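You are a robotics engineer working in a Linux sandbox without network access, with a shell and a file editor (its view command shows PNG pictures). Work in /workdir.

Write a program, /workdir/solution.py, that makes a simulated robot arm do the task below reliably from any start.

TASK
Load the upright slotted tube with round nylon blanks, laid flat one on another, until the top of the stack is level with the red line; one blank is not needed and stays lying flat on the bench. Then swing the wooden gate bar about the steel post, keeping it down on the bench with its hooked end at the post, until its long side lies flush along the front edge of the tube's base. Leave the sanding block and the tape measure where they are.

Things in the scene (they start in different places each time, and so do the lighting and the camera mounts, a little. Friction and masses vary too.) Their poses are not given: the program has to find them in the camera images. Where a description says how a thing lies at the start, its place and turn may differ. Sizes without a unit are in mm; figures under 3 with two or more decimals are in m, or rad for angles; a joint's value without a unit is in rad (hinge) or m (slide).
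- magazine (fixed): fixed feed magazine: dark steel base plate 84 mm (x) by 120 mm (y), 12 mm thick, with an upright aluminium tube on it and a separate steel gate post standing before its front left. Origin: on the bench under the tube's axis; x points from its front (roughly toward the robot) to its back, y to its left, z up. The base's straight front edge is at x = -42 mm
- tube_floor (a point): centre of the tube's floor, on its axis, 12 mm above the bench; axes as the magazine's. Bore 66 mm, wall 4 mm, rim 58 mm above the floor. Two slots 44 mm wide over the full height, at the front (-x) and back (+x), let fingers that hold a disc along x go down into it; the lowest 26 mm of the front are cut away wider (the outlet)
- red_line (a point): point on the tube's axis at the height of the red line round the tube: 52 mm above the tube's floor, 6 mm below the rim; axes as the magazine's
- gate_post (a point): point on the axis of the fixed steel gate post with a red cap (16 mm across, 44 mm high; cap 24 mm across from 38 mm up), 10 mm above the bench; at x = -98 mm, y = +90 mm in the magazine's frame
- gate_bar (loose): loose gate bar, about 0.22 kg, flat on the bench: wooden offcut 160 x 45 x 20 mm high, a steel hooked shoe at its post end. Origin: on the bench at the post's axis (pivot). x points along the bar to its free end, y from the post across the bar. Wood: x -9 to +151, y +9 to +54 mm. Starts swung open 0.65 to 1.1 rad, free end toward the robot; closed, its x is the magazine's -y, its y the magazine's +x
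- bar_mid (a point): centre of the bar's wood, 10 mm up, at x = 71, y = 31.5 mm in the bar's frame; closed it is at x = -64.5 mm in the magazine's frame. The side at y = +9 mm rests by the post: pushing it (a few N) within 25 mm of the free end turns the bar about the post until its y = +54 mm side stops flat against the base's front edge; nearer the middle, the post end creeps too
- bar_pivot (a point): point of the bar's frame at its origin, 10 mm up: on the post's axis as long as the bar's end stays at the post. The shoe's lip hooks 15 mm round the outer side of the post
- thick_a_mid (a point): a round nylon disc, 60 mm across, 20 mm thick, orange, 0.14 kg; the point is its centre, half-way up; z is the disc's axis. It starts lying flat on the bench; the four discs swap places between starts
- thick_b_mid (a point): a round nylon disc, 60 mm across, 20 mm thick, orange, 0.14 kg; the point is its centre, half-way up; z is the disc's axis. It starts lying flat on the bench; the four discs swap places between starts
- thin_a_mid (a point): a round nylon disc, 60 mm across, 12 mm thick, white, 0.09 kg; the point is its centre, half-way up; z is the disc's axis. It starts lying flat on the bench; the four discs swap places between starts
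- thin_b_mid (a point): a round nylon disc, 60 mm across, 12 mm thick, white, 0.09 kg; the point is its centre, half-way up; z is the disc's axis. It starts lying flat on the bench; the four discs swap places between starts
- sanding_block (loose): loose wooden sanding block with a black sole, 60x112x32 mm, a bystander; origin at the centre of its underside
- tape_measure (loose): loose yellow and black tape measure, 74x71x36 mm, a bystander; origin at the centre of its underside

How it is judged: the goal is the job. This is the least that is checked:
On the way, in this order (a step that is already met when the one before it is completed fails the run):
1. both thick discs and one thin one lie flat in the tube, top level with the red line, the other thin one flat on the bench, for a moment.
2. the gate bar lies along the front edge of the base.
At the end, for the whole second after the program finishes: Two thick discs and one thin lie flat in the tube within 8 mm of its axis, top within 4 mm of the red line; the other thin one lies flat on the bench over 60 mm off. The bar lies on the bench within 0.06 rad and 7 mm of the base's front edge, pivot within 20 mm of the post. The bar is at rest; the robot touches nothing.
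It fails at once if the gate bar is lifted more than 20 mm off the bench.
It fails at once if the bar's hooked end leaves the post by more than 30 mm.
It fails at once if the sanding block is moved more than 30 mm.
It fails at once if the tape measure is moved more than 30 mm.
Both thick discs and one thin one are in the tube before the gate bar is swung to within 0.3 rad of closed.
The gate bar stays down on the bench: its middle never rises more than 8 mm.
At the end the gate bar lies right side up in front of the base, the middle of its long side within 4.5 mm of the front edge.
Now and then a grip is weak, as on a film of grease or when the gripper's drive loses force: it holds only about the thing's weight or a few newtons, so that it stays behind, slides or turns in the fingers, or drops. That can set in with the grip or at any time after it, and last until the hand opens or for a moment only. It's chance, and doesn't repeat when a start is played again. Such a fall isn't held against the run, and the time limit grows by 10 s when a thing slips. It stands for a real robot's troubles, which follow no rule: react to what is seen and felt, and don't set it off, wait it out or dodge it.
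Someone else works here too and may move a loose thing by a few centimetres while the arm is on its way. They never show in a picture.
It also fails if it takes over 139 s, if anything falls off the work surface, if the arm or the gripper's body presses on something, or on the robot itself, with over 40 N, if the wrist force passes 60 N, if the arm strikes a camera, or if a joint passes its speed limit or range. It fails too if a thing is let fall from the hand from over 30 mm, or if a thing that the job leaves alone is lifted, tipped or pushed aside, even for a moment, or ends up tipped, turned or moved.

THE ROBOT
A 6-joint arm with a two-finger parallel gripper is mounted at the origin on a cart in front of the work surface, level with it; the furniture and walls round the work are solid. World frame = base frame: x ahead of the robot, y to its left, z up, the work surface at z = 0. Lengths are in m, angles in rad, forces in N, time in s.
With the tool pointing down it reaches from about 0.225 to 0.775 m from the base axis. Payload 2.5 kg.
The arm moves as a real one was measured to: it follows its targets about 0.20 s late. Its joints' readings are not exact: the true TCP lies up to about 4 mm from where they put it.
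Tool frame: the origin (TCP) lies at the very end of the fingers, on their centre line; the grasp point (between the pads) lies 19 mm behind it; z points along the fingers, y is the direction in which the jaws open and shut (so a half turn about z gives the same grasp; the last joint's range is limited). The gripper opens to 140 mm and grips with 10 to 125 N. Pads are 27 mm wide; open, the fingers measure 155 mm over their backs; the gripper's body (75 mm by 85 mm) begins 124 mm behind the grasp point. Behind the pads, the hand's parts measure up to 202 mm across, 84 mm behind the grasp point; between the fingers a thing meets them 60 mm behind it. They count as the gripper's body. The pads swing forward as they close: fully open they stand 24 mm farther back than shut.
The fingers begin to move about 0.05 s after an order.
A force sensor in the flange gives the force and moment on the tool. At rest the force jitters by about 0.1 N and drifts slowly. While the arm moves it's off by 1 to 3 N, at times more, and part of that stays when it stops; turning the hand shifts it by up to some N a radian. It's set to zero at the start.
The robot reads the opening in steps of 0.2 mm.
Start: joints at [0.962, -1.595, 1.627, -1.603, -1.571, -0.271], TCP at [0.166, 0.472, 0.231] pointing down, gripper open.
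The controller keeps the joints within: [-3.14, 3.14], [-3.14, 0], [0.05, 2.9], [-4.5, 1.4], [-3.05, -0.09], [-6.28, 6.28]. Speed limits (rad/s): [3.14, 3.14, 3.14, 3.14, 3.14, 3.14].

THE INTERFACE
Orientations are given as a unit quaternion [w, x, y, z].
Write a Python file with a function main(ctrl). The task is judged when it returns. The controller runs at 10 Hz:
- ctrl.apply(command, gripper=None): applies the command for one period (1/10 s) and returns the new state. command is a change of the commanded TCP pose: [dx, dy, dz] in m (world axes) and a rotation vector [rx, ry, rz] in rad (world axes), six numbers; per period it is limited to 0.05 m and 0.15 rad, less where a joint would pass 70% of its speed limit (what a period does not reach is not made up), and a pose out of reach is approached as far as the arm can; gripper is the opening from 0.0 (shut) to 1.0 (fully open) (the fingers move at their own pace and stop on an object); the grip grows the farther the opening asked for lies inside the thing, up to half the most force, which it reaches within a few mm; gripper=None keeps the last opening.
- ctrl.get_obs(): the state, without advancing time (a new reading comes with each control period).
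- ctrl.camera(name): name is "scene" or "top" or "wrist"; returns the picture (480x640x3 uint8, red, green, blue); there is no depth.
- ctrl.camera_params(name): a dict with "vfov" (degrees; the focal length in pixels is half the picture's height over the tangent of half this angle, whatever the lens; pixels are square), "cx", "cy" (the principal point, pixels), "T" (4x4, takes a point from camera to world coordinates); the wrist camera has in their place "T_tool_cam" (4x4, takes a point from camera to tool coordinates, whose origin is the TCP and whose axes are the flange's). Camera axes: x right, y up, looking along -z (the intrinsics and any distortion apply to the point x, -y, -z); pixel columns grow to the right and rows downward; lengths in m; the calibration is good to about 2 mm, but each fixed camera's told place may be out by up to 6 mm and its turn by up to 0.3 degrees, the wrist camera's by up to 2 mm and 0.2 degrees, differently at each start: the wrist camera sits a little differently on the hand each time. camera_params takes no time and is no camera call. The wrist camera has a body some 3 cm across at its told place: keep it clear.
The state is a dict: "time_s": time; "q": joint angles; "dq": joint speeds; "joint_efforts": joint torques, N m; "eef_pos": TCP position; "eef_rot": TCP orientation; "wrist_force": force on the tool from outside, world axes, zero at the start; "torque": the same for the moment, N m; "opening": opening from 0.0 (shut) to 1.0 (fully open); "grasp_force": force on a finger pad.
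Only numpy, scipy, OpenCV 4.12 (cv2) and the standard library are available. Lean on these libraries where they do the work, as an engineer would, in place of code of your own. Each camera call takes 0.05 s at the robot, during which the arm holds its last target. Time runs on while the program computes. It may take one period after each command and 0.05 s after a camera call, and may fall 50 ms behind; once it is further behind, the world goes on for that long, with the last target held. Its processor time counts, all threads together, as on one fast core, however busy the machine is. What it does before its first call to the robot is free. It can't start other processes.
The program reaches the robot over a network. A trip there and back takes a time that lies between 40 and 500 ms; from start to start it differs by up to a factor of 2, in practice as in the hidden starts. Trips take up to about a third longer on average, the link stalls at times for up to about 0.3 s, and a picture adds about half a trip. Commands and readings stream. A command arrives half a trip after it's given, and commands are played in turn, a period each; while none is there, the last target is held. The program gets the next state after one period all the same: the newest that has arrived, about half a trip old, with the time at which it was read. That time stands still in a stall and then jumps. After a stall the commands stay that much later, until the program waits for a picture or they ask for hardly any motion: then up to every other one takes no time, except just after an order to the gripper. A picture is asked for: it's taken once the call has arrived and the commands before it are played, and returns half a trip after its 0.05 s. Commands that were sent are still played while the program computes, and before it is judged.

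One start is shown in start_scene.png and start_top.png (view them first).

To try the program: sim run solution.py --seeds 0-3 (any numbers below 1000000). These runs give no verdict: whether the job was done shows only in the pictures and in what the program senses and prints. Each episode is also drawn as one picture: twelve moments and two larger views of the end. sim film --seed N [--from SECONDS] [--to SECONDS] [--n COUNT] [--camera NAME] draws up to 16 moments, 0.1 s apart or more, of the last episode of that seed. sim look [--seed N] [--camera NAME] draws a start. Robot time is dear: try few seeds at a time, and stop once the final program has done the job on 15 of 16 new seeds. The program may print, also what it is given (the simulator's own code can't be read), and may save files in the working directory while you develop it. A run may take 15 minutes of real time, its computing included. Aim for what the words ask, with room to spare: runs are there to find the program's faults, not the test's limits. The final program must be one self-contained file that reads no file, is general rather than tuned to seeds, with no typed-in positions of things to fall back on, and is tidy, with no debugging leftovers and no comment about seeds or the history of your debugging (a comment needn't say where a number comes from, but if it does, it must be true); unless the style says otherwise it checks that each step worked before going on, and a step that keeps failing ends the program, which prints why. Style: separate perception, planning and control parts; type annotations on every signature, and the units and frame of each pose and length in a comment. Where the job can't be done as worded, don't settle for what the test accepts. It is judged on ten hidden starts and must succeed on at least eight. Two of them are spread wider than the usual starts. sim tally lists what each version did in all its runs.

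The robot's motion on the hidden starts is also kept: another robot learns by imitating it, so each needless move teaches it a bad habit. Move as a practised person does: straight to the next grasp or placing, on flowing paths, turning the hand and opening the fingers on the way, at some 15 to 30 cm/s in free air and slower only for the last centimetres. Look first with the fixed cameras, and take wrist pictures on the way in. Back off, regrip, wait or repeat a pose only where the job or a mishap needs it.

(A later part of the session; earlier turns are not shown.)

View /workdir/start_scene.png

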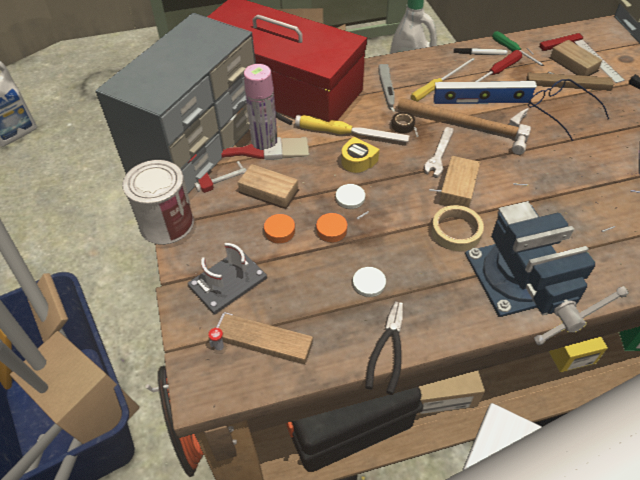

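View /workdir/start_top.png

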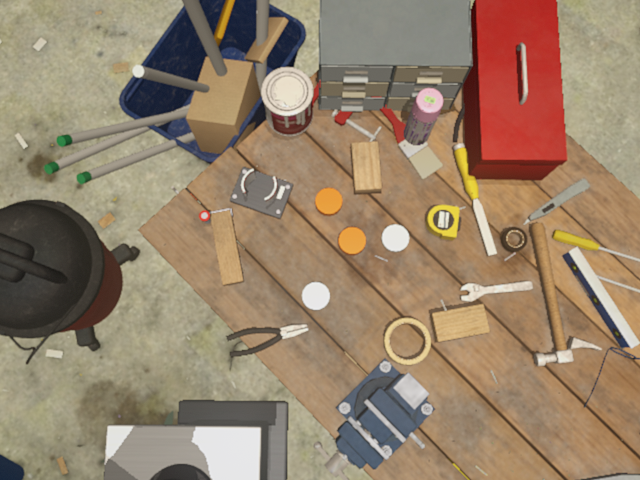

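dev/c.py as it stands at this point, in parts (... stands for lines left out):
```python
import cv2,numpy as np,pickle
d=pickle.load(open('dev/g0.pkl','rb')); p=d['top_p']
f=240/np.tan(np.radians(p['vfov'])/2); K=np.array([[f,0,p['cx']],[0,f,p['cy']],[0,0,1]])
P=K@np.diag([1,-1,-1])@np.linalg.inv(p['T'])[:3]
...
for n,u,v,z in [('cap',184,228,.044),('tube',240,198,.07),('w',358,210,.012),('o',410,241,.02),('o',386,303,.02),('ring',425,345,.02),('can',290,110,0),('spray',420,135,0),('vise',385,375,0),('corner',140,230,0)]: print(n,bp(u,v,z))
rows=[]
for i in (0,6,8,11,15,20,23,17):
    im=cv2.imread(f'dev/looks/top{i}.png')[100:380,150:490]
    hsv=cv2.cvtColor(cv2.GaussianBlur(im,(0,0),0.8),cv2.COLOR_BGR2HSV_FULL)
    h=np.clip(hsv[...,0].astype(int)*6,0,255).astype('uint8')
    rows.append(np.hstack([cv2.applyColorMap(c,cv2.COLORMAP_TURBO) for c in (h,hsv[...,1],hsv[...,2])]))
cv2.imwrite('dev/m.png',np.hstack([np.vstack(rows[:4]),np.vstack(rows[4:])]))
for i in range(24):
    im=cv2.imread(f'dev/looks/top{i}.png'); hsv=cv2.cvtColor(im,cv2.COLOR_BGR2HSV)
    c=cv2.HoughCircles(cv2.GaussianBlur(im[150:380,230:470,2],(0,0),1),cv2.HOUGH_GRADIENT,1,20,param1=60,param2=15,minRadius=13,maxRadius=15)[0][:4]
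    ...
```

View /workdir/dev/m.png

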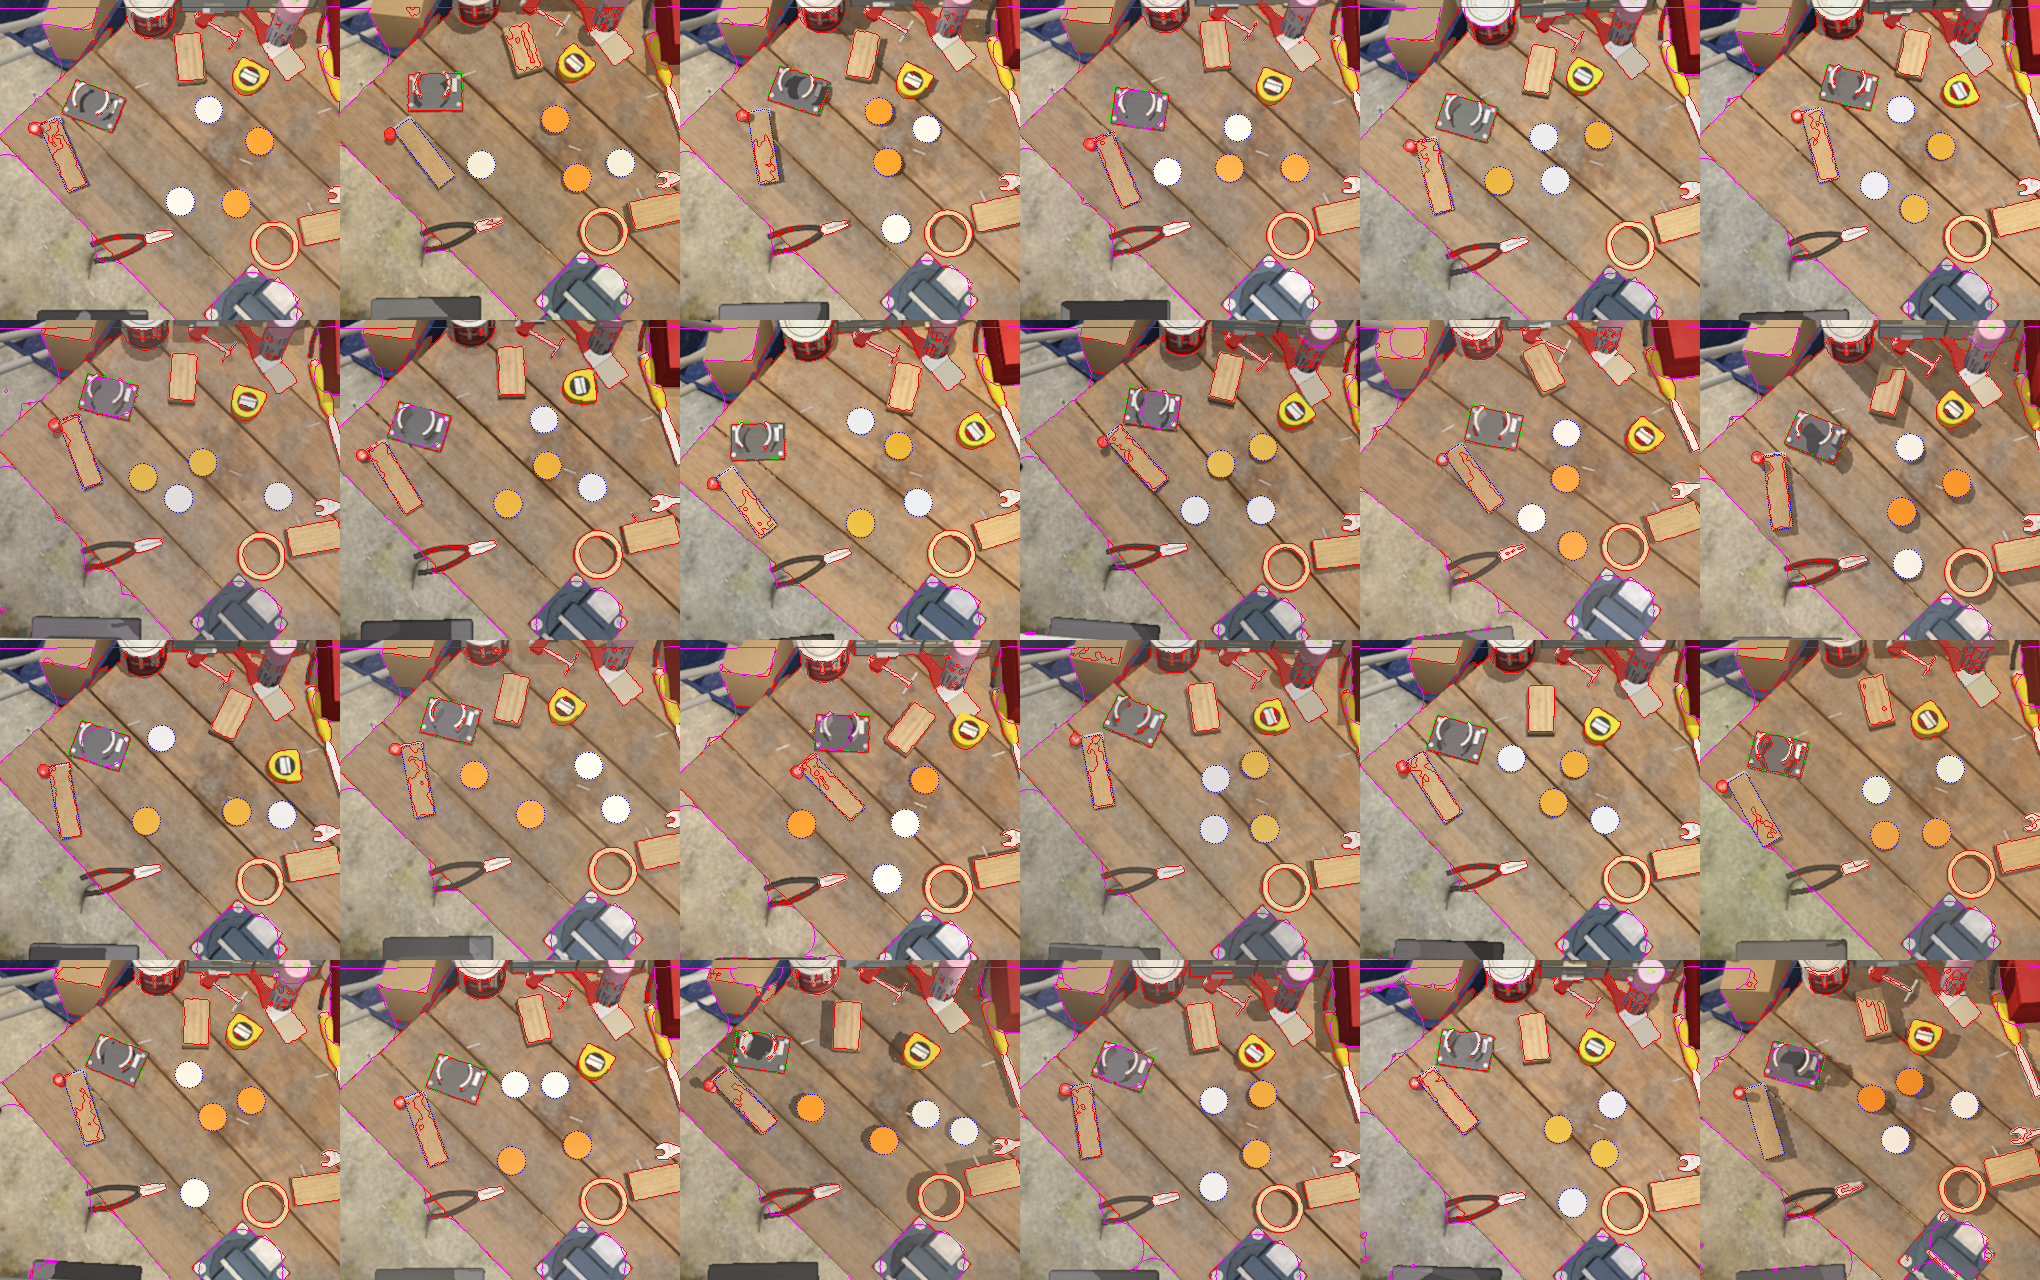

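```bash
cd /workdir; python3 - <<'E'
s=open('solution.py').read()
a=s.index('def find_discs('); b=s.index('def fit_magazine(')
s=s[:a]+'''def disc_guesses(view: View, grid: Grid, thickness: float, level: float) -> list[Disc]:
    """Round patches of a blank's colour and size, taking it to lie at a world height (m)."""
    inner, outer = round_kernel(DISC_RADIUS), round_kernel(DISC_RADIUS + 0.008)
    inner = np.pad(inner, (len(outer) - len(inner)) // 2).astype(np.float32)
    halo = outer * (1 - inner)
    mask = blank_coloured(view.plan(grid, level + thickness), thickness).astype(np.float32)
    response = cv2.filter2D(mask, -1, inner / inner.sum() - halo / halo.sum(),
                            borderType=cv2.BORDER_CONSTANT)
    guesses = []
    for _ in range(5):
        _, peak, _, cell = cv2.minMaxLoc(response)
        cv2.circle(response, cell, round(DISC_RADIUS / CELL), 0.0, -1)
        if peak > 0.45 and REACH[0] < np.linalg.norm(grid.to_world(cell)) < REACH[1]:
            guesses.append(Disc(thickness, np.r_[grid.to_world(cell), level + thickness / 2], UP))
    return guesses


def find_flat_discs(view: View) -> list[Disc]:
    """The blanks lying on the bench, seen from a fixed camera; at most two of each kind."""
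    discs = []
    for thickness in (THICK, THIN):
        fits = [fit_disc(view, guess, free=False, reaches=(3, 2))
                for guess in disc_guesses(view, WORKSPACE, thickness, 0.0)]
        fits.sort(key=lambda fit: -fit[1])
        discs += [disc for disc, score in fits[:2] if score > 0.6]
    return discs


def find_near_discs(view: View, grid: Grid, levels: Sequence[float]) -> list[Disc]:
    """The blanks in a close-up, also where one lies on or leans against something.

    `levels` are the world heights (m) to search at, the bench's first.
    """
    discs = []
    for thickness in (THICK, THIN):
        fits = []
        for level in levels:
            for guess in disc_guesses(view, grid, thickness, level):
                if level == levels[0]:
                    flat, score = fit_disc(view, guess, free=False)
                    fits.append((flat, score * 1.2))    # lying on the bench is the likelier case
                    if score > 0.8:
                        continue
                raised, score = fit_disc(view, guess, free=True, reaches=(12, 6, 3, 2))
                if raised.underside > levels[0] - 0.005:
                    fits.append((raised, score))
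        kept: list[Disc] = []
        for disc, score in sorted(fits, key=lambda fit: -fit[1]):
            if score > 0.5 and all(apart(disc.centre, k.centre) > DISC_RADIUS for k in kept):
                kept.append(disc)
        discs += kept[:2]
    return discs


'''+s[b:]
s=s.replace('''    wood = (shift > 2.5) & (shift < 14) & (hsv[..., 1] > 0.28) & (hsv[..., 1] < 0.58)
''','''    wood = np.clip(shift / 4, 0, 1) * (shift < 12) * (hsv[..., 1] > 0.3) * (hsv[..., 1] < 0.58)
''')
s=s.replace("np.arange(-0.1, 1.6, 0.03)","np.arange(-0.05, 1.55, 0.05)")
s=s.replace('''def map_clutter(view: View, discs: Sequence[Disc]) -> Clutter:
    """Mark all that is not coloured like the bench."""''','''def map_clutter(view: View, discs: Sequence[Disc], magazine: Frame, bar: Frame) -> Clutter:
    """Mark the magazine, the bar and all else that is not coloured like the bench."""''')
s=s.replace("taken = ((np.abs(shift) > 3.5) |","taken = ((shift > 2.8) | (shift < -5) |")
s=s.replace('''    taken = cv2.morphologyEx(taken, cv2.MORPH_OPEN, round_kernel(0.002))
''','''    for frame, low, high in ((magazine, -PLATE_HALF, PLATE_HALF), (bar, BAR_MIN, BAR_MAX)):
        cells = WORKSPACE.to_cells(frame.to_world(filled(low, high)))
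        cv2.fillConvexPoly(taken, cv2.convexHull(np.round(cells).astype(np.int32)), 1)
    taken = cv2.morphologyEx(taken, cv2.MORPH_OPEN, round_kernel(0.002))
''')
s+='''

# ======================================================================================
# Planning
# ======================================================================================

PERIOD = 0.1                 # s
ACCELERATION = 0.7           # m/s^2
TURN_LENGTH = 0.25           # m of path that one radian of hand turn counts as
FREE_SPEED, NEAR_SPEED, PUSH_SPEED = 0.28, 0.10, 0.08    # m/s
SEAT_SPEED, CREEP_SPEED = 0.04, 0.005                    # m/s

# TCP heights above the bench, m.
LOW = 0.065                  # clears everything near the blanks but the tube
HIGH = 0.097                 # clears the tube, also with a blank in the hand
PUSH_Z = 0.008

GRASP_Z = 0.002              # m, TCP above a blank's underside; parted fingertips stand higher
SEAT_GAP = 0.0015            # m left under a blank when it is let go
TUBE_ZONE = 0.09             # m round the tube's axis within which the hand travels high
OPEN, RELEASE, GRIP = 0.086, 0.072, 0.057    # m; the grip is light, so a jammed blank gives way
PUSH_POINT = np.array([0.140, BAR_MIN[1], 0.0])    # m, bar frame


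@dataclass(frozen=True)
class Waypoint:
    """A corner of the tool's path."""
    point: Array                 # m, world, TCP
    heading: float               # rad
    speed: float = FREE_SPEED    # m/s on the way to it
    blend: float = 0.02          # m before and after it over which the corner is rounded


@dataclass
class Scene:
    """What is known of the bench."""
    magazine: Frame
    bar: Frame
    clutter: Clutter
    discs: list[Disc]     # the blanks that are not yet in place
    stack: list[float]    # m, thicknesses of the blanks in the tube, lowest first

    @property
    def bench(self) -> float:
        """World height of the bench as the arm's readings have it, m."""
        return float(self.magazine.origin[2])

    @property
    def slot_heading(self) -> float:
        """Heading (rad) with the jaws in line with the slots and the camera on the post's side."""
        return self.magazine.yaw + np.pi / 2


def trajectory(start: Array, waypoints: Sequence[Waypoint]) -> Array:
    """Tool poses, one per period, from rest at the pose `start` to rest at the last waypoint."""
    scale = np.array([1.0, 1.0, 1.0, TURN_LENGTH])
    corners, legs = [start * scale], []
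    for waypoint in waypoints:
        corner = np.r_[waypoint.point, waypoint.heading] * scale
        if np.linalg.norm(corner - corners[-1]) > 1e-4:
            corners.append(corner)
            legs.append(waypoint)
    if not legs:
        return np.empty((0, 4))

    lengths = np.linalg.norm(np.diff(corners, axis=0), axis=1)
    directions = np.diff(corners, axis=0) / lengths[:, None]
    t = np.linspace(0, 1, 25)[1:, None]
    points, limits = [corners[0]], [0.0]
    for i, (corner, leg) in enumerate(zip(corners[1:], legs)):
        last = i + 1 == len(legs)
        cut = 0.0 if last else min(leg.blend, 0.49 * lengths[i], 0.49 * lengths[i + 1])
        entry = corner - cut * directions[i]
        points.extend((1 - t) * points[-1] + t * entry)
        limits.extend([leg.speed] * len(t))
        if not last:
            leave = corner + cut * directions[i + 1]
            points.extend((1 - t) ** 2 * entry + 2 * t * (1 - t) * corner + t ** 2 * leave)
            limits.extend(np.where(t[:, 0] < 0.5, leg.speed, legs[i + 1].speed))

    steps = np.linalg.norm(np.diff(points, axis=0), axis=1)
    tangents = np.diff(points, axis=0) / steps[:, None]
    curvature = 2 * np.linalg.norm(np.diff(tangents, axis=0), axis=1) / (steps[1:] + steps[:-1])
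    speed = np.minimum(limits, np.r_[0.0, np.sqrt(ACCELERATION / (curvature + 1e-6)), 0.0])
    for i in range(len(steps)):
        speed[i + 1] = min(speed[i + 1], np.sqrt(speed[i] ** 2 + 2 * ACCELERATION * steps[i]))
    for i in reversed(range(len(steps))):
        speed[i] = min(speed[i], np.sqrt(speed[i + 1] ** 2 + 2 * ACCELERATION * steps[i]))
    times = np.r_[0.0, np.cumsum(2 * steps / (speed[1:] + speed[:-1]))]
    along = np.r_[0.0, np.cumsum(steps)]
    ticks = np.linspace(0, times[-1], int(np.ceil(times[-1] / PERIOD)) + 1)[1:]
    progress = CubicHermiteSpline(times, along, speed)(ticks)
    return np.column_stack([np.interp(progress, along, axis)
                            for axis in np.transpose(points)]) / scale


def route(scene: Scene, start: Array, goal: Array, heading: float) -> list[Waypoint]:
    """From the tool pose `start`, rise clear and go straight to a world point (m) in free air."""
    tube = scene.magazine.origin
    clear = scene.bench + (HIGH if apart(start, tube) < TUBE_ZONE else LOW)
    top = np.r_[start[:2], clear if start[2] < clear - 0.01 else start[2]]
    waypoints = [Waypoint(top, start[3])]
    shares = np.linspace(0, 1, 41)
    over_tube = [s for s in shares if apart(top + s * (goal - top), tube) < TUBE_ZONE]
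    for share in over_tube[:1] + over_tube[-1:]:
        point = top + share * (goal - top)
        if 0 < share < 1 and point[2] < scene.bench + HIGH - 0.015:
            waypoints.append(Waypoint(np.r_[point[:2], scene.bench + HIGH - 0.01],
                                      start[3] + share * (heading - start[3]), blend=0.05))
    return waypoints + [Waypoint(goal, heading)]


def distance_to_discs(points: Array, discs: Sequence[Disc]) -> float:
    """Least horizontal distance (m) from world points (m) to the edge of any of the blanks."""
    return min((np.linalg.norm(points[:, :2] - disc.centre[:2], axis=1).min() - DISC_RADIUS
                for disc in discs), default=np.inf)


def grasp_heading(scene: Scene, disc: Disc) -> float:
    """The heading (rad) nearest the slots' that leaves the open hand room round a blank."""
    if apart(disc.centre, scene.magazine.origin) < TUBE_RADIUS:
        return scene.slot_heading
    finger = filled(np.array([-TIP_HALF[0], DISC_RADIUS + 0.006]),
                    np.array([TIP_HALF[0], OPEN / 2 + TIP_HALF[1]]))
    knuckles = filled(np.array([-0.02, -0.09]), np.array([0.02, 0.09]))
    others = [other for other in scene.discs if other is not disc]

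    def cost(turn: float) -> float:
        hand = Frame(disc.centre, scene.slot_heading + turn)
        fingers = hand.to_world(np.vstack([finger, -finger]))
        clutter = scene.clutter
        room = min(clutter.grid.sample(clutter.to_any, fingers).min(),
                   distance_to_discs(fingers, others))
        headroom = clutter.grid.sample(clutter.to_bulky, hand.to_world(knuckles)).min()
        askew = abs(hand.turn(np.array([0.0, 1.0, 0.0])) @ disc.axis) if disc.tilt > 0.12 else 0.0
        return (abs(turn) + 300 * max(0.0, 0.016 - room) + 100 * max(0.0, 0.012 - headroom)
                + 10 * askew)

    return scene.slot_heading + min(np.linspace(-np.pi / 2, np.pi / 2, 37), key=cost)


def hover_point(scene: Scene, centre: Array) -> Array:
    """World TCP point (m) from which a blank with this world centre (m) is looked at and taken."""
    near_tube = apart(centre, scene.magazine.origin) < TUBE_ZONE
    return np.r_[centre[:2], max(scene.bench + (HIGH if near_tube else LOW), centre[2] + 0.05)]


def grasp_path(scene: Scene, start: Array, disc: Disc, heading: float) -> list[Waypoint]:
    """From the tool pose `start`, near a blank, down until the pads are on either side of it."""
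    above = hover_point(scene, disc.centre)
    if apart(start, above) > 0.015 or abs(heading - start[3]) > 0.1:
        way = route(scene, start, above, heading)
    else:
        way = [Waypoint(above - 0.02 * UP, heading)]
    grasp = np.r_[disc.centre[:2], max(disc.underside, scene.bench) + GRASP_Z]
    return way + [Waypoint(grasp + 0.02 * UP, heading), Waypoint(grasp, heading, NEAR_SPEED)]


def tube_lookout(scene: Scene, start: Array) -> Array:
    """World TCP point (m) on the way in from `start` where the camera looks down the tube.

    A held blank hides nothing of the magazine from there, and hangs beside its base.
    """
    aside = -(PLATE_HALF[1] + DISC_RADIUS + 0.004)    # m, magazine y
    x, y, _ = scene.magazine.to_local(start[:3])
    return scene.magazine.to_world(np.array([np.clip(x * aside / min(y, aside), -0.05, 0.05),
                                             aside, HIGH]))


def insertion_path(scene: Scene, held: Disc) -> list[Waypoint]:
    """Over the tube and down onto the stack; `held` is in the hand's upright frame."""
    heading = scene.slot_heading
    sag = held.thickness / 2 * np.cos(held.tilt) + DISC_RADIUS * np.sin(held.tilt)
    axis = scene.magazine.origin - Frame(np.zeros(3), heading).turn(held.centre)
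    above = np.r_[axis[:2], max(scene.bench + HIGH, axis[2] + RIM_Z + sag + 0.02)]
    seat = axis + (FLOOR_Z + sum(scene.stack) + sag + SEAT_GAP) * UP
    return [Waypoint(above, heading, blend=0.014),
            Waypoint(seat + 0.005 * UP, heading, NEAR_SPEED), Waypoint(seat, heading, SEAT_SPEED)]


def swing(scene: Scene) -> list[Frame]:
    """The bar's poses as it turns about the post from where it lies until it is shut."""
    post = scene.magazine.to_world(POST)
    angle = gate_angle(scene.bar, scene.magazine)
    return [Frame(post + (scene.bar.origin - post) * (1 - share), scene.bar.yaw + share * angle)
            for share in np.linspace(0, 1, 2 + int(abs(angle) / 0.08))]


def push_points(scene: Scene) -> Array:
    """World TCP points (m) of the shut fingers: just short of the bar, then along its swing.

    The hand keeps the slots' heading, so one corner of a finger pushes until, at the end, the
    finger's back lies flat on the bar.
    """
    corner = scene.magazine.turn(np.array([TIP_HALF[1], -TIP_HALF[0], 0.0]))
    contacts = [scene.bar.to_world(PUSH_POINT - [0.0, 0.016, 0.0])]
    contacts += [bar.to_world(PUSH_POINT) for bar in swing(scene)]
    return np.array(contacts) - corner + PUSH_Z * UP


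def push_path(scene: Scene, start: Array) -> list[Waypoint]:
    """From the tool pose `start` down behind the bar, round the post and up against the base."""
    heading = scene.slot_heading
    points = push_points(scene)
    slack = -PLATE_HALF[0] - POST[0] - BAR_MAX[1]    # m from square at the post to flush
    forward = scene.magazine.turn(np.array([1.0, 0.0, 0.0]))
    return (route(scene, start, np.r_[points[0, :2], scene.bench + LOW], heading)
            + [Waypoint(points[0] + 0.02 * UP, heading),
               Waypoint(points[0], heading, NEAR_SPEED, blend=0.008)]
            + [Waypoint(point, heading, PUSH_SPEED) for point in points[1:-1]
               if (point - points[-1]) @ forward < -0.003]
            + [Waypoint(points[-1] - 0.001 * forward, heading, PUSH_SPEED),
               Waypoint(points[-1] + (slack + 0.002) * forward, heading, CREEP_SPEED)])


def gate_lookout(scene: Scene) -> Array:
    """World TCP point (m) on the way from the tube to the bar from which both are in view."""
    return np.r_[0.45 * scene.magazine.origin[:2] + 0.55 * push_points(scene)[0, :2],
                 scene.bench + HIGH]


def blocks_gate(scene: Scene, disc: Disc, margin: float) -> bool:
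    """Whether the bar or the fingers pushing it would come within `margin` (m) of a blank."""
    wood, _ = rectangle(BAR_MIN, BAR_MAX, 0.0)
    tips = Frame(np.zeros(3), scene.slot_heading).turn(filled(-TIP_HALF, TIP_HALF))
    swept = [bar.to_world(wood) for bar in swing(scene)] + [p + tips for p in push_points(scene)]
    return distance_to_discs(np.vstack(swept), [disc]) < margin


def next_disc(scene: Scene) -> Disc:
    """The blank to load next: one that lies askew or in the gate's way, or else the nearest."""
    wanted = [disc for disc in scene.discs if disc.thickness == LOAD_ORDER[len(scene.stack)]]
    return min(wanted, key=lambda disc: (disc.underside < scene.bench + 0.006,
                                         not blocks_gate(scene, disc, 0.01),
                                         apart(disc.centre, scene.magazine.origin)))


def free_spot(scene: Scene, disc: Disc) -> Array:
    """The nearest world point (m) on the bench where a blank is out of everything's way."""
    others = [other for other in scene.discs if other is not disc]
    for radius in np.arange(0.02, 0.3, 0.02):
        for direction in spokes(np.linspace(0, 2 * np.pi, 16, endpoint=False)):
            spot = np.r_[disc.centre[:2], scene.bench] + radius * direction
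            room = min(scene.clutter.grid.sample(scene.clutter.to_any, spot[None])[0],
                       distance_to_discs(spot[None], others))
            if (room > 0.06 and REACH[0] + 0.1 < np.linalg.norm(spot) < REACH[1] - 0.03
                    and not blocks_gate(scene, replace(disc, centre=spot), 0.015)):
                return spot
    raise StepFailed("there is no free place on the bench to put a blank down")


# ======================================================================================
# Control
# ======================================================================================

BUMP_FORCE = 22.0     # N of change in the wrist force that means the hand has run into something
FLUSH_FORCE = 8.0     # N on the bar that means it has stopped against the base
MAX_MISHAPS = 6


class Mishap(Exception):
    """Something went wrong that a fresh look and another try may put right."""

    def __init__(self, reason: str, where: Array) -> None:
        """`where` is the world point (m) to look at."""
        super().__init__(reason)
        self.where = np.array(where[:3])


class Arm:
    """Streams tool poses and gripper orders to the robot, and reads its sensors."""

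    def __init__(self, ctrl: Any) -> None:
        self._ctrl = ctrl
        self.state = ctrl.get_obs()
        tool = self._tool_to_world()
        self.target = np.r_[tool[:3, 3], np.arctan2(tool[1, 0], tool[0, 0])]    # commanded pose
        self.opening = FULL_OPENING                                             # m, commanded

    def _tool_to_world(self) -> Array:
        """The measured tool frame, 4x4 in m."""
        tool = np.eye(4)
        tool[:3, :3] = Rotation.from_quat(np.roll(self.state["eef_rot"], -1)).as_matrix()
        tool[:3, 3] = self.state["eef_pos"]
        return tool

    @property
    def hand(self) -> Frame:
        """The upright frame at the measured TCP, turned to the tool's heading."""
        tool = self._tool_to_world()
        return Frame(tool[:3, 3], float(np.arctan2(tool[1, 0], tool[0, 0])))

    @property
    def force(self) -> Array:
        """Wrist force, N, world axes."""
        return np.array(self.state["wrist_force"])

    @property
    def grip_is_empty(self) -> bool:
        """Whether the fingers were told to grip a blank and have closed on nothing."""
        return (self.opening == GRIP and self.state["grasp_force"] < 1.0
                and abs(self.state["opening"] * FULL_OPENING - GRIP) < 0.0006)

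    def _send(self, pose: Array) -> None:
        """Command a tool pose for one period."""
        dx, dy, dz, turn = pose - self.target
        self.target = np.array(pose)
        self.state = self._ctrl.apply([dx, dy, dz, 0.0, 0.0, turn],
                                      gripper=self.opening / FULL_OPENING)

    def hold(self, periods: int, opening: Optional[float] = None) -> None:
        """Keep the target while the arm catches up or the fingers move to `opening` (m)."""
        if opening is not None:
            self.opening = opening
        for _ in range(periods):
            self._send(self.target)

    def settle(self) -> None:
        """Wait until the readings show that the arm has arrived."""
        for _ in range(15):
            if np.linalg.norm(self.hand.origin - self.target[:3]) < 0.001:
                return
            self.hold(1)
        raise StepFailed("the arm does not reach its target")

    def move(self, waypoints: Sequence[Waypoint], opening: Optional[float] = None, linger: int = 0,
             until: Optional[Callable[[], bool]] = None) -> None:
        """Follow a path, then keep watching the grip and the force for `linger` periods.

        The fingers go to `opening` (m) in the second half of the way; `until` ends the move early.
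        """
        poses = np.vstack([self.target, trajectory(self.target, waypoints)])
        count = len(poses) - 1
        poses = np.vstack([poses, np.tile(poses[-1], (linger + 2, 1))])
        forces = [self.force]
        for i in range(1, count + linger + 1):
            if opening is not None and i > 0.6 * count:
                self.opening = opening
            self._send(poses[i])
            forces.append(self.force)
            if until is not None and until():
                return
            if self.grip_is_empty:
                lost_at = self.hand.origin
                self._send(0.35 * poses[i] + 0.65 * poses[i + 1])    # brake along the path
                self._send(poses[i + 1])
                raise Mishap("the blank slipped out of the fingers", lost_at)
            if np.linalg.norm(self.force - min(forces[-20:], key=np.linalg.norm)) > BUMP_FORCE:
                self._back_off(poses[:i])
                raise Mishap("the hand ran into something", self.hand.origin)

    def _back_off(self, travelled: Array) -> None:
        """Return along the tool poses just sent to a little before where the hand stopped."""
        stopped = np.argmin(np.linalg.norm(travelled[:, :3] - self.hand.origin, axis=1))
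        goal = travelled[max(stopped - 2, 0)]
        change = np.abs(goal - self.target) / [0.025, 0.025, 0.025, 0.1]
        for pose in np.linspace(self.target, goal, int(change.max()) + 2)[1:]:
            self._send(pose)
        self.hold(6)

    def look(self, camera: str) -> View:
        """Take a picture."""
        image = self._ctrl.camera(camera)
        self.state = self._ctrl.get_obs()
        params = self._ctrl.camera_params(camera)
        pose = self._tool_to_world() @ params["T_tool_cam"] if camera == "wrist" else params["T"]
        return View(image, params, np.asarray(pose))


def survey(arm: Arm) -> Scene:
    """Find everything with a fixed camera, before the arm moves."""
    for camera in ("top", "scene", "top"):
        view = arm.look(camera)
        discs = find_flat_discs(view)
        magazine = find_magazine(view)
        bar = find_bar(view, magazine) if magazine else None
        if bar and len(discs) == 4:
            return Scene(magazine, bar, map_clutter(view, discs, magazine, bar), discs, [])
    raise StepFailed("the fixed cameras do not show the magazine, the bar and all four blanks")


class Job:
    """The steps of the job, each with its check."""

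    def __init__(self, arm: Arm) -> None:
        self.arm = arm
        self.home = arm.target.copy()       # tool pose that leaves the fixed cameras a clear view
        self.scene = survey(arm)
        self.held: Optional[Disc] = None    # the blank in the hand, in the hand's upright frame
        self.seen_from = self.home          # tool pose at the last close-up of the blanks
        self.tube_measured = False

    def run(self) -> None:
        """Load the tube and shut the gate, taking stock again after each mishap."""
        mishap: Optional[Mishap] = None
        for _ in range(MAX_MISHAPS + 1):
            try:
                if mishap:
                    self.take_stock(mishap.where)
                while len(self.scene.stack) < len(LOAD_ORDER):
                    self.pick(next_disc(self.scene))
                    self.insert()
                self.close_gate()
                return
            except Mishap as latest:
                print(f"{self.arm.state['time_s']:.1f} s: {latest}")
                mishap = latest
        raise StepFailed(f"too many mishaps; the last was that {mishap}")

    def sight(self, disc: Disc) -> Disc:
        """Bring the blanks up to date from a close-up, and return this one as it lies now."""
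        scene = self.scene
        levels = [scene.bench] + [disc.underside] * (disc.underside > scene.bench + 0.01)
        seen = find_near_discs(self.arm.look("wrist"), Grid.around(disc.centre, 0.13), levels)
        self.seen_from = self.arm.target
        if not self.in_tube(disc):
            seen = [new for new in seen if not self.in_tube(new)]
        far = 0.09    # m: a blank farther than this from its last place is not the same one
        moved = np.array([[min(apart(old.centre, new.centre), far) if old.thickness == new.thickness
                           else far for new in seen] for old in scene.discs])
        index = scene.discs.index(disc)
        for row, column in zip(*linear_sum_assignment(moved)):
            if moved[row, column] < far:
                scene.discs[row] = seen[column]
        if scene.discs[index] is disc:
            raise Mishap("the blank is not where it was seen", disc.centre)
        return scene.discs[index]

    def in_tube(self, disc: Disc) -> bool:
        """Whether a blank is between the tube's walls, well placed or not."""
        return (apart(disc.centre, self.scene.magazine.origin) < BORE_RADIUS
                and disc.centre[2] < self.scene.bench + RIM_Z - 0.005)

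    def pick(self, disc: Disc) -> None:
        """Go to a blank, look at it on the way down, and grip it; later moves watch the grip."""
        arm, scene = self.arm, self.scene
        heading = grasp_heading(scene, disc)
        if apart(self.seen_from, arm.target) > 0.001 or apart(arm.target, disc.centre) > 0.08:
            arm.move(route(scene, arm.target, hover_point(scene, disc.centre), heading), OPEN, 3)
            disc = self.sight(disc)
            if abs(grasp_heading(scene, disc) - heading) > 0.2:
                heading = grasp_heading(scene, disc)
        arm.move(grasp_path(scene, arm.target, disc, heading), linger=1)
        arm.hold(3, GRIP)
        hand = Frame(arm.target[:3], heading)
        self.held = Disc(disc.thickness, hand.to_local(disc.centre),
                         hand.to_local(hand.origin + disc.axis))
        scene.discs.remove(disc)

    def held_in_world(self) -> Disc:
        """The blank in the hand, where the latest reading puts it in the world."""
        hand = self.arm.hand
        return Disc(self.held.thickness, hand.to_world(self.held.centre), hand.turn(self.held.axis))

    def inspect_tube(self, view: View) -> Frame:
        """The magazine as a close-up shows it; also checks the blank that was loaded last."""
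        scene = self.scene
        magazine, support = fit_magazine(view, scene.magazine, close_up=True)
        if support < 0.35:
            raise Mishap("the wrist camera does not show the magazine", scene.magazine.origin)
        if scene.stack and not stack_shows(view, magazine, scene.stack):
            scene.stack.pop()
            raise Mishap("the last blank does not lie flat in the tube", scene.magazine.origin)
        return magazine

    def insert(self) -> None:
        """Carry the blank to the tube, measure both in one picture, and lay it on the stack."""
        arm, scene = self.arm, self.scene
        if self.in_tube(self.held_in_world()):
            arm.move(insertion_path(scene, self.held)[-1:], linger=3)
        else:
            lookout = tube_lookout(scene, arm.target)
            arm.move(route(scene, arm.target, lookout, scene.slot_heading), linger=2)
            self.measure_for_insertion()
            arm.move(insertion_path(scene, self.held), linger=3)
        arm.hold(2, RELEASE)
        scene.stack.append(self.held.thickness)
        self.held = None

    def measure_for_insertion(self) -> None:
        """See how the blank sits in the hand and, the first time, exactly where the tube is."""
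        arm = self.arm
        if not self.tube_measured:
            arm.settle()
        view = arm.look("wrist")
        hand = arm.hand
        if arm.grip_is_empty:
            raise Mishap("the blank slipped out of the fingers", hand.origin)
        magazine = self.inspect_tube(view)
        if not self.tube_measured:
            self.adopt(magazine)
        disc = find_held_disc(view, self.held_in_world(), hand.turn(np.array([0.0, 1.0, 0.0])))
        if disc is None or disc.tilt > 0.5:
            raise Mishap("the blank does not sit squarely in the fingers", hand.origin)
        self.held = Disc(disc.thickness, hand.to_local(disc.centre),
                         hand.to_local(hand.origin + disc.axis))

    def adopt(self, magazine: Frame) -> None:
        """Take over the magazine's exact pose, and shift the fixed camera's findings with it."""
        scene = self.scene
        shift = magazine.origin - scene.magazine.origin
        grid = replace(scene.clutter.grid, corner=scene.clutter.grid.corner + shift[:2])
        scene.clutter = replace(scene.clutter, grid=grid)
        scene.bar = replace(scene.bar, origin=scene.bar.origin + shift)
        scene.magazine = magazine
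        self.tube_measured = True

    def put_down(self) -> Disc:
        """Lay the blank in the hand on a free part of the bench, and return it as it lies."""
        arm, scene, held = self.arm, self.scene, self.held
        spot = free_spot(scene, self.held_in_world())
        heading = arm.target[3]
        seat = spot + (held.sag - held.centre[2] + 2 * SEAT_GAP) * UP
        arm.move(route(scene, arm.target, spot + HIGH * UP, heading)
                 + [Waypoint(seat + 0.02 * UP, heading), Waypoint(seat, heading, SEAT_SPEED)],
                 linger=3)
        arm.hold(2, RELEASE)
        self.held = None
        scene.discs.append(Disc(held.thickness, spot + held.thickness / 2 * UP, UP))
        return scene.discs[-1]

    def take_stock(self, where: Array) -> None:
        """Empty the hand and account for all four blanks, looking first at a world point (m)."""
        arm, scene = self.arm, self.scene
        if self.held and not arm.grip_is_empty:
            self.put_down()
        self.held = None
        arm.opening = max(arm.opening, RELEASE) if arm.opening == GRIP else arm.opening
        lookout = tube_lookout(scene, where)
        lookouts = [lookout, lookout + 0.1 * UP]
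        if apart(where, scene.magazine.origin) > TUBE_ZONE:
            lookouts.insert(0, np.r_[where[:2], max(arm.target[2], scene.bench + LOW)])
        for point in lookouts:
            if not self.missing():
                return
            arm.move(route(scene, arm.target, point, scene.slot_heading), OPEN, 3)
            self.search(arm.look("wrist"))
        if self.missing():
            arm.move(route(scene, arm.target, self.home[:3], self.home[3]))
            for camera in ("top", "scene"):
                self.add_strays(find_flat_discs(arm.look(camera)))
        if any(thickness in LOAD_ORDER[len(scene.stack):]
               and LOAD_ORDER[len(scene.stack):].count(thickness)
               > sum(disc.thickness == thickness for disc in scene.discs)
               for thickness in self.missing()):
            raise StepFailed("a blank that is needed is nowhere to be seen lying within reach")

    def missing(self) -> list[float]:
        """The thicknesses (m) of which a blank is unaccounted for."""
        known = self.scene.stack + [disc.thickness for disc in self.scene.discs]
        return [thickness for thickness in (THICK, THIN) if known.count(thickness) < 2]

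    def search(self, view: View) -> None:
        """Look for missing blanks in a close-up: first in their place in the tube, then around."""
        scene = self.scene
        self.seen_from = self.arm.target
        grown = list(LOAD_ORDER[:len(scene.stack) + 1])
        if grown[-1] in self.missing() and stack_shows(view, scene.magazine, grown):
            scene.stack = grown
        if self.missing():
            levels = scene.bench + np.linspace(0.0, RIM_Z, 4)
            seen = find_near_discs(view, Grid.around(view.eye, 0.25), levels)
            top = scene.bench + FLOOR_Z + sum(scene.stack)
            self.add_strays([disc for disc in seen
                             if not (self.in_tube(disc) and disc.centre[2] < top)])

    def add_strays(self, seen: Sequence[Disc]) -> None:
        """Take those of the blanks seen that are not known ones for the missing ones."""
        def novelty(disc: Disc) -> float:    # m to the nearest known blank of its kind
            return min((apart(disc.centre, known.centre) for known in self.scene.discs
                        if known.thickness == disc.thickness), default=1.0)

        for disc in sorted(seen, key=novelty, reverse=True):
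            raised = disc.underside > self.scene.bench + 0.008
            if disc.thickness in self.missing() and (raised or novelty(disc) > DISC_RADIUS):
                self.scene.discs.append(disc)

    def inspect_gate(self) -> None:
        """Check the stack, and bring the bar and the spare blank up to date, from a close-up."""
        scene = self.scene
        view = self.arm.look("wrist")
        magazine = self.inspect_tube(view)
        bar = find_bar(view, magazine)
        if bar is None:
            raise Mishap("the wrist camera does not show the gate bar", scene.bar.origin)
        scene.bar = Frame(scene.magazine.to_world(magazine.to_local(bar.origin)),
                          bar.yaw + scene.magazine.yaw - magazine.yaw)
        near = find_near_discs(view, Grid.around(bar.to_world(PUSH_POINT), 0.13), [scene.bench])
        spare = [disc for disc in near if disc.thickness == THIN
                 and apart(disc.centre, magazine.origin) > PLATE_HALF[1]]
        scene.discs = spare[:1] or scene.discs

    def close_gate(self) -> None:
        """Push the bar round the post until it stops against the base, and check that it did."""
        arm, scene = self.arm, self.scene
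        heading = scene.slot_heading
        forward = scene.magazine.turn(np.array([1.0, 0.0, 0.0]))
        way = route(scene, arm.target, gate_lookout(scene), heading)
        for _ in range(5):
            arm.move(way, 0.0, 2)
            self.inspect_gate()
            angle, gap = gate_angle(scene.bar, scene.magazine), gate_gap(scene.bar, scene.magazine)
            if abs(angle) < 0.035 and gap < 0.003:
                print(f"Done: the stack is at the red line; the bar lies {gap * 1000:.1f} mm "
                      f"and {angle:.3f} rad from the base's edge.")
                return
            if scene.discs and blocks_gate(scene, scene.discs[0], 0.003):
                self.pick(scene.discs[0])
                self.put_down()
                way = route(scene, arm.target, gate_lookout(scene), heading)
            else:
                self.push_bar(forward)
                back = arm.target[:3] - 0.012 * forward
                way = [Waypoint(back + 0.004 * UP, heading, NEAR_SPEED),
                       Waypoint(np.r_[back[:2], scene.bench + HIGH], heading)]
        raise StepFailed("the gate bar does not come to lie flush with the base")

    def push_bar(self, forward: Array) -> None:
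        """Swing the bar until the force against `forward` (world) shows that it has stopped."""
        arm = self.arm
        way = push_path(self.scene, arm.target)
        sliding = [-arm.force @ forward]    # N, readings from before the bar can touch the base

        def stopped() -> bool:
            resistance = -arm.force @ forward
            if np.linalg.norm(way[-1].point - arm.hand.origin) > 0.008:
                sliding.append(resistance)
                return False
            return resistance - np.median(sliding[-5:]) > FLUSH_FORCE

        arm.move(way, until=stopped)


def main(ctrl: Any) -> None:
    """Do the job, or say why it cannot be finished."""
    try:
        Job(Arm(ctrl)).run()
    except StepFailed as failure:
        print(f"Stopped: {failure}.")
'''
s=s.replace('''    sag = held.thickness / 2 * np.cos(held.tilt) + DISC_RADIUS * np.sin(held.tilt)
''','').replace("RIM_Z + sag +","RIM_Z + held.sag +").replace("+ sag + SEAT","+ held.sag + SEAT")
s=s.replace('''    @property
    def underside(''','''    @property
    def sag(self) -> float:
        """How far the lowest point lies below the centre, m."""
        return float(self.thickness / 2 * np.cos(self.tilt) + DISC_RADIUS * np.sin(self.tilt))

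    @property
    def underside(''')
s=s.replace("from scipy.ndimage","from scipy.interpolate import CubicHermiteSpline\nfrom scipy.ndimage").replace("import least_squares","import least_squares, linear_sum_assignment")
open('solution.py','w').write(s)
E
cat > dev/tail.py <<'E'

# ---- development recorder ----
import pickle as _pk, os as _os
np.set_printoptions(precision=4, suppress=True, linewidth=200)
_main = main
def _spy(name, fmt):
    f = globals()[name]
    def g(*a, **k):
        r = f(*a, **k); print('  ', name, fmt(r, *a)); return r
    globals()[name] = g
_spy('fit_magazine', lambda r,*a: (r[0].origin, round(r[0].yaw,3), round(r[1],2)))
_spy('find_held_disc', lambda r,v,e,j: r and ((r.centre-e.centre)*1000, round(r.tilt,2)))
_spy('find_bar', lambda r,v,m: r and (round(gate_angle(r,m),3), r.to_local(m.to_world(POST))*1000))
class _Rec:
    def __init__(s,c): s.c=c; s.log=[]; s.pics=[]
    def apply(s,cmd,gripper=None):
        o=s.c.apply(cmd,gripper=gripper); s.log.append((np.array(cmd),gripper,o)); return o
    def get_obs(s): return s.c.get_obs()
    def camera_params(s,n): return s.c.camera_params(n)
    def camera(s,n):
        im=s.c.camera(n); o=s.c.get_obs(); s.pics.append((n,im,o,s.c.camera_params(n),len(s.log))); return im
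def main(ctrl):
    r=_Rec(ctrl)
    try: _main(r)
    finally:
        k='%05d'%(int(abs(ctrl.camera_params('top')['T'][0,3])*1e9)%100000)
        _pk.dump((r.log,r.pics),open(f'dev/rec/{k}.pkl','wb')); print('rec',k)
E
mkdir -p dev/rec; cat > dev/run.sh <<'E'
cd /workdir; cat solution.py dev/tail.py > dev/dbg.py; sim run dev/dbg.py --seeds $1 | tee -a dev/runs.txt
E
cat > dev/dry.py <<'E'
import sys,pickle,time; sys.path.insert(0,'.')
from solution import *
np.set_printoptions(precision=4,suppress=True,linewidth=200)
d=pickle.load(open('dev/g0.pkl','rb'))
class C:
    def get_obs(s): return d['obs']
    def camera(s,n): return s.im if n=='top' else d[n]
    def camera_params(s,n): return d[n+'_p']
c=C()
v=View(d['scene'],d['scene_p'],d['scene_p']['T']); print([x.centre for x in find_flat_discs(v)],find_magazine(v),find_bar(v,find_magazine(v)))
for i in range(24):
    c.im=cv2.imread(f'dev/looks/top{i}.png')[...,::-1].copy(); a=Arm(c); s=survey(a)
    print(i,round(gate_angle(s.bar,s.magazine),2),np.array([grasp_heading(s,x)-s.slot_heading for x in s.discs]).round(2),[int(blocks_gate(s,x,.003)) for x in s.discs])
x=next_disc(s); h=grasp_heading(s,x); p=a.target
for f in (lambda p:route(s,p,hover_point(s,x.centre),h),lambda p:grasp_path(s,p,x,h),lambda p:route(s,p,tube_lookout(s,p),s.slot_heading),lambda p:insertion_path(s,Disc(.02,.008*UP,UP)),lambda p:route(s,p,gate_lookout(s),s.slot_heading),lambda p:push_path(s,p)):
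    t=time.process_time(); T=trajectory(p,f(p)); print(len(T),round(time.process_time()-t,3),(np.linalg.norm(np.diff(np.vstack([p,T])[:,:3],axis=0),axis=1)*1000).round(1)); p=T[-1]
print(free_spot(s,x),x.centre)
E
python3 dev/dry.py
```

```text
[array([ 0.4088, -0.3852,  0.01  ]), array([ 0.5409, -0.4376,  0.01  ]), array([ 0.6129, -0.3311,  0.006 ]), array([ 0.4144, -0.2688,  0.006 ])] Frame(origin=array([ 0.6241, -0.0833, -0.    ]), yaw=-0.37454962655251645) Frame(origin=array([ 0.566 ,  0.0364, -0.    ]), yaw=-2.7182798201275657)
0 0.78 [ 0.    0.   -0.44  0.  ] [0, 0, 0, 0]
1 0.93 [0. 0. 0. 0.] [0, 0, 0, 0]
2 1.09 [0.   0.17 0.   0.  ] [0, 0, 0, 0]
3 1.04 [0.52 0.   0.   0.52] [0, 0, 1, 0]
4 1.03 [0. 0. 0. 0.] [0, 0, 0, 0]
5 1.09 [0. 0. 0. 0.] [0, 0, 0, 0]
6 0.96 [0.26 0.   0.26 0.  ] [0, 0, 0, 0]
7 0.73 [0. 0. 0. 0.] [0, 0, 0, 0]
8 0.94 [0.17 0.   0.   0.  ] [0, 0, 0, 0]
9 0.69 [0. 0. 0. 0.] [0, 0, 0, 0]
10 0.73 [0.   0.   0.   0.44] [0, 0, 0, 0]
11 1.04 [0. 0. 0. 0.] [0, 0, 0, 0]
12 1.05 [ 0.    0.    0.   -0.26] [0, 0, 0, 0]
13 1.11 [ 0.   -0.17  0.    0.  ] [0, 1, 0, 0]
14 0.78 [0. 0. 0. 0.] [0, 0, 0, 0]
15 0.94 [0. 0. 0. 0.] [0, 0, 0, 0]
16 0.72 [0.35 0.26 0.   0.  ] [0, 0, 0, 0]
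17 0.83 [0. 0. 0. 0.] [0, 0, 0, 0]
18 0.84 [ 0.    0.    0.   -0.26] [0, 0, 0, 0]
19 0.86 [0.61 0.   0.   0.  ] [0, 0, 0, 0]
20 0.67 [0. 0. 0. 0.] [0, 0, 0, 0]
21 1.05 [ 0.   -0.26  0.    0.  ] [0, 0, 0, 0]
22 0.73 [ 0.    0.   -0.17  0.  ] [0, 0, 0, 0]
23 1.01 [0.   0.61 0.   0.  ] [0, 0, 0, 0]
35 0.006 [ 3.3 10.  16.6 22.5 26.4 27.3 27.3 27.3 27.3 27.3 27.3 27.3 27.3 27.3 27.3 27.3 27.3 27.3 27.3 27.3 27.3 27.3 27.3 27.3 27.3 27.3 27.3 27.3 27.3 27.3 26.4 22.5 16.6 10.   3.3]
7 0.001 [ 3.1  9.4 15.5 13.5  9.5  8.7  3.1]
12 0.001 [ 2.9  8.8 14.7 17.7 13.1 11.9 15.2 21.  20.6 14.7  8.8  2.9]
16 0.001 [ 3.4 10.2 17.1 23.4 20.1 13.2  8.4  9.6  9.9  9.9  9.9  9.9  9.9  9.2  4.6  2.8]
14 0.001 [ 3.1  9.4 15.7 20.8 16.5 10.8 10.  15.  21.3 26.  22.  15.7  9.4  3.1]
42 0.005 [ 3.4 10.1 16.9 23.6 23.7 17.  12.1 12.9 15.4 10.4  9.4  6.3  7.8  7.9  7.9  7.9  7.9  7.9  7.9  7.9  7.9  7.9  7.9  7.9  7.9  7.9  7.9  7.9  7.9  7.9  7.1  1.7  0.5  0.5  0.5  0.5  0.5  0.5  0.5
  0.5  0.5  0.4]
[ 0.5768 -0.2443 -0.    ] [ 0.5584 -0.252   0.01  ]
```

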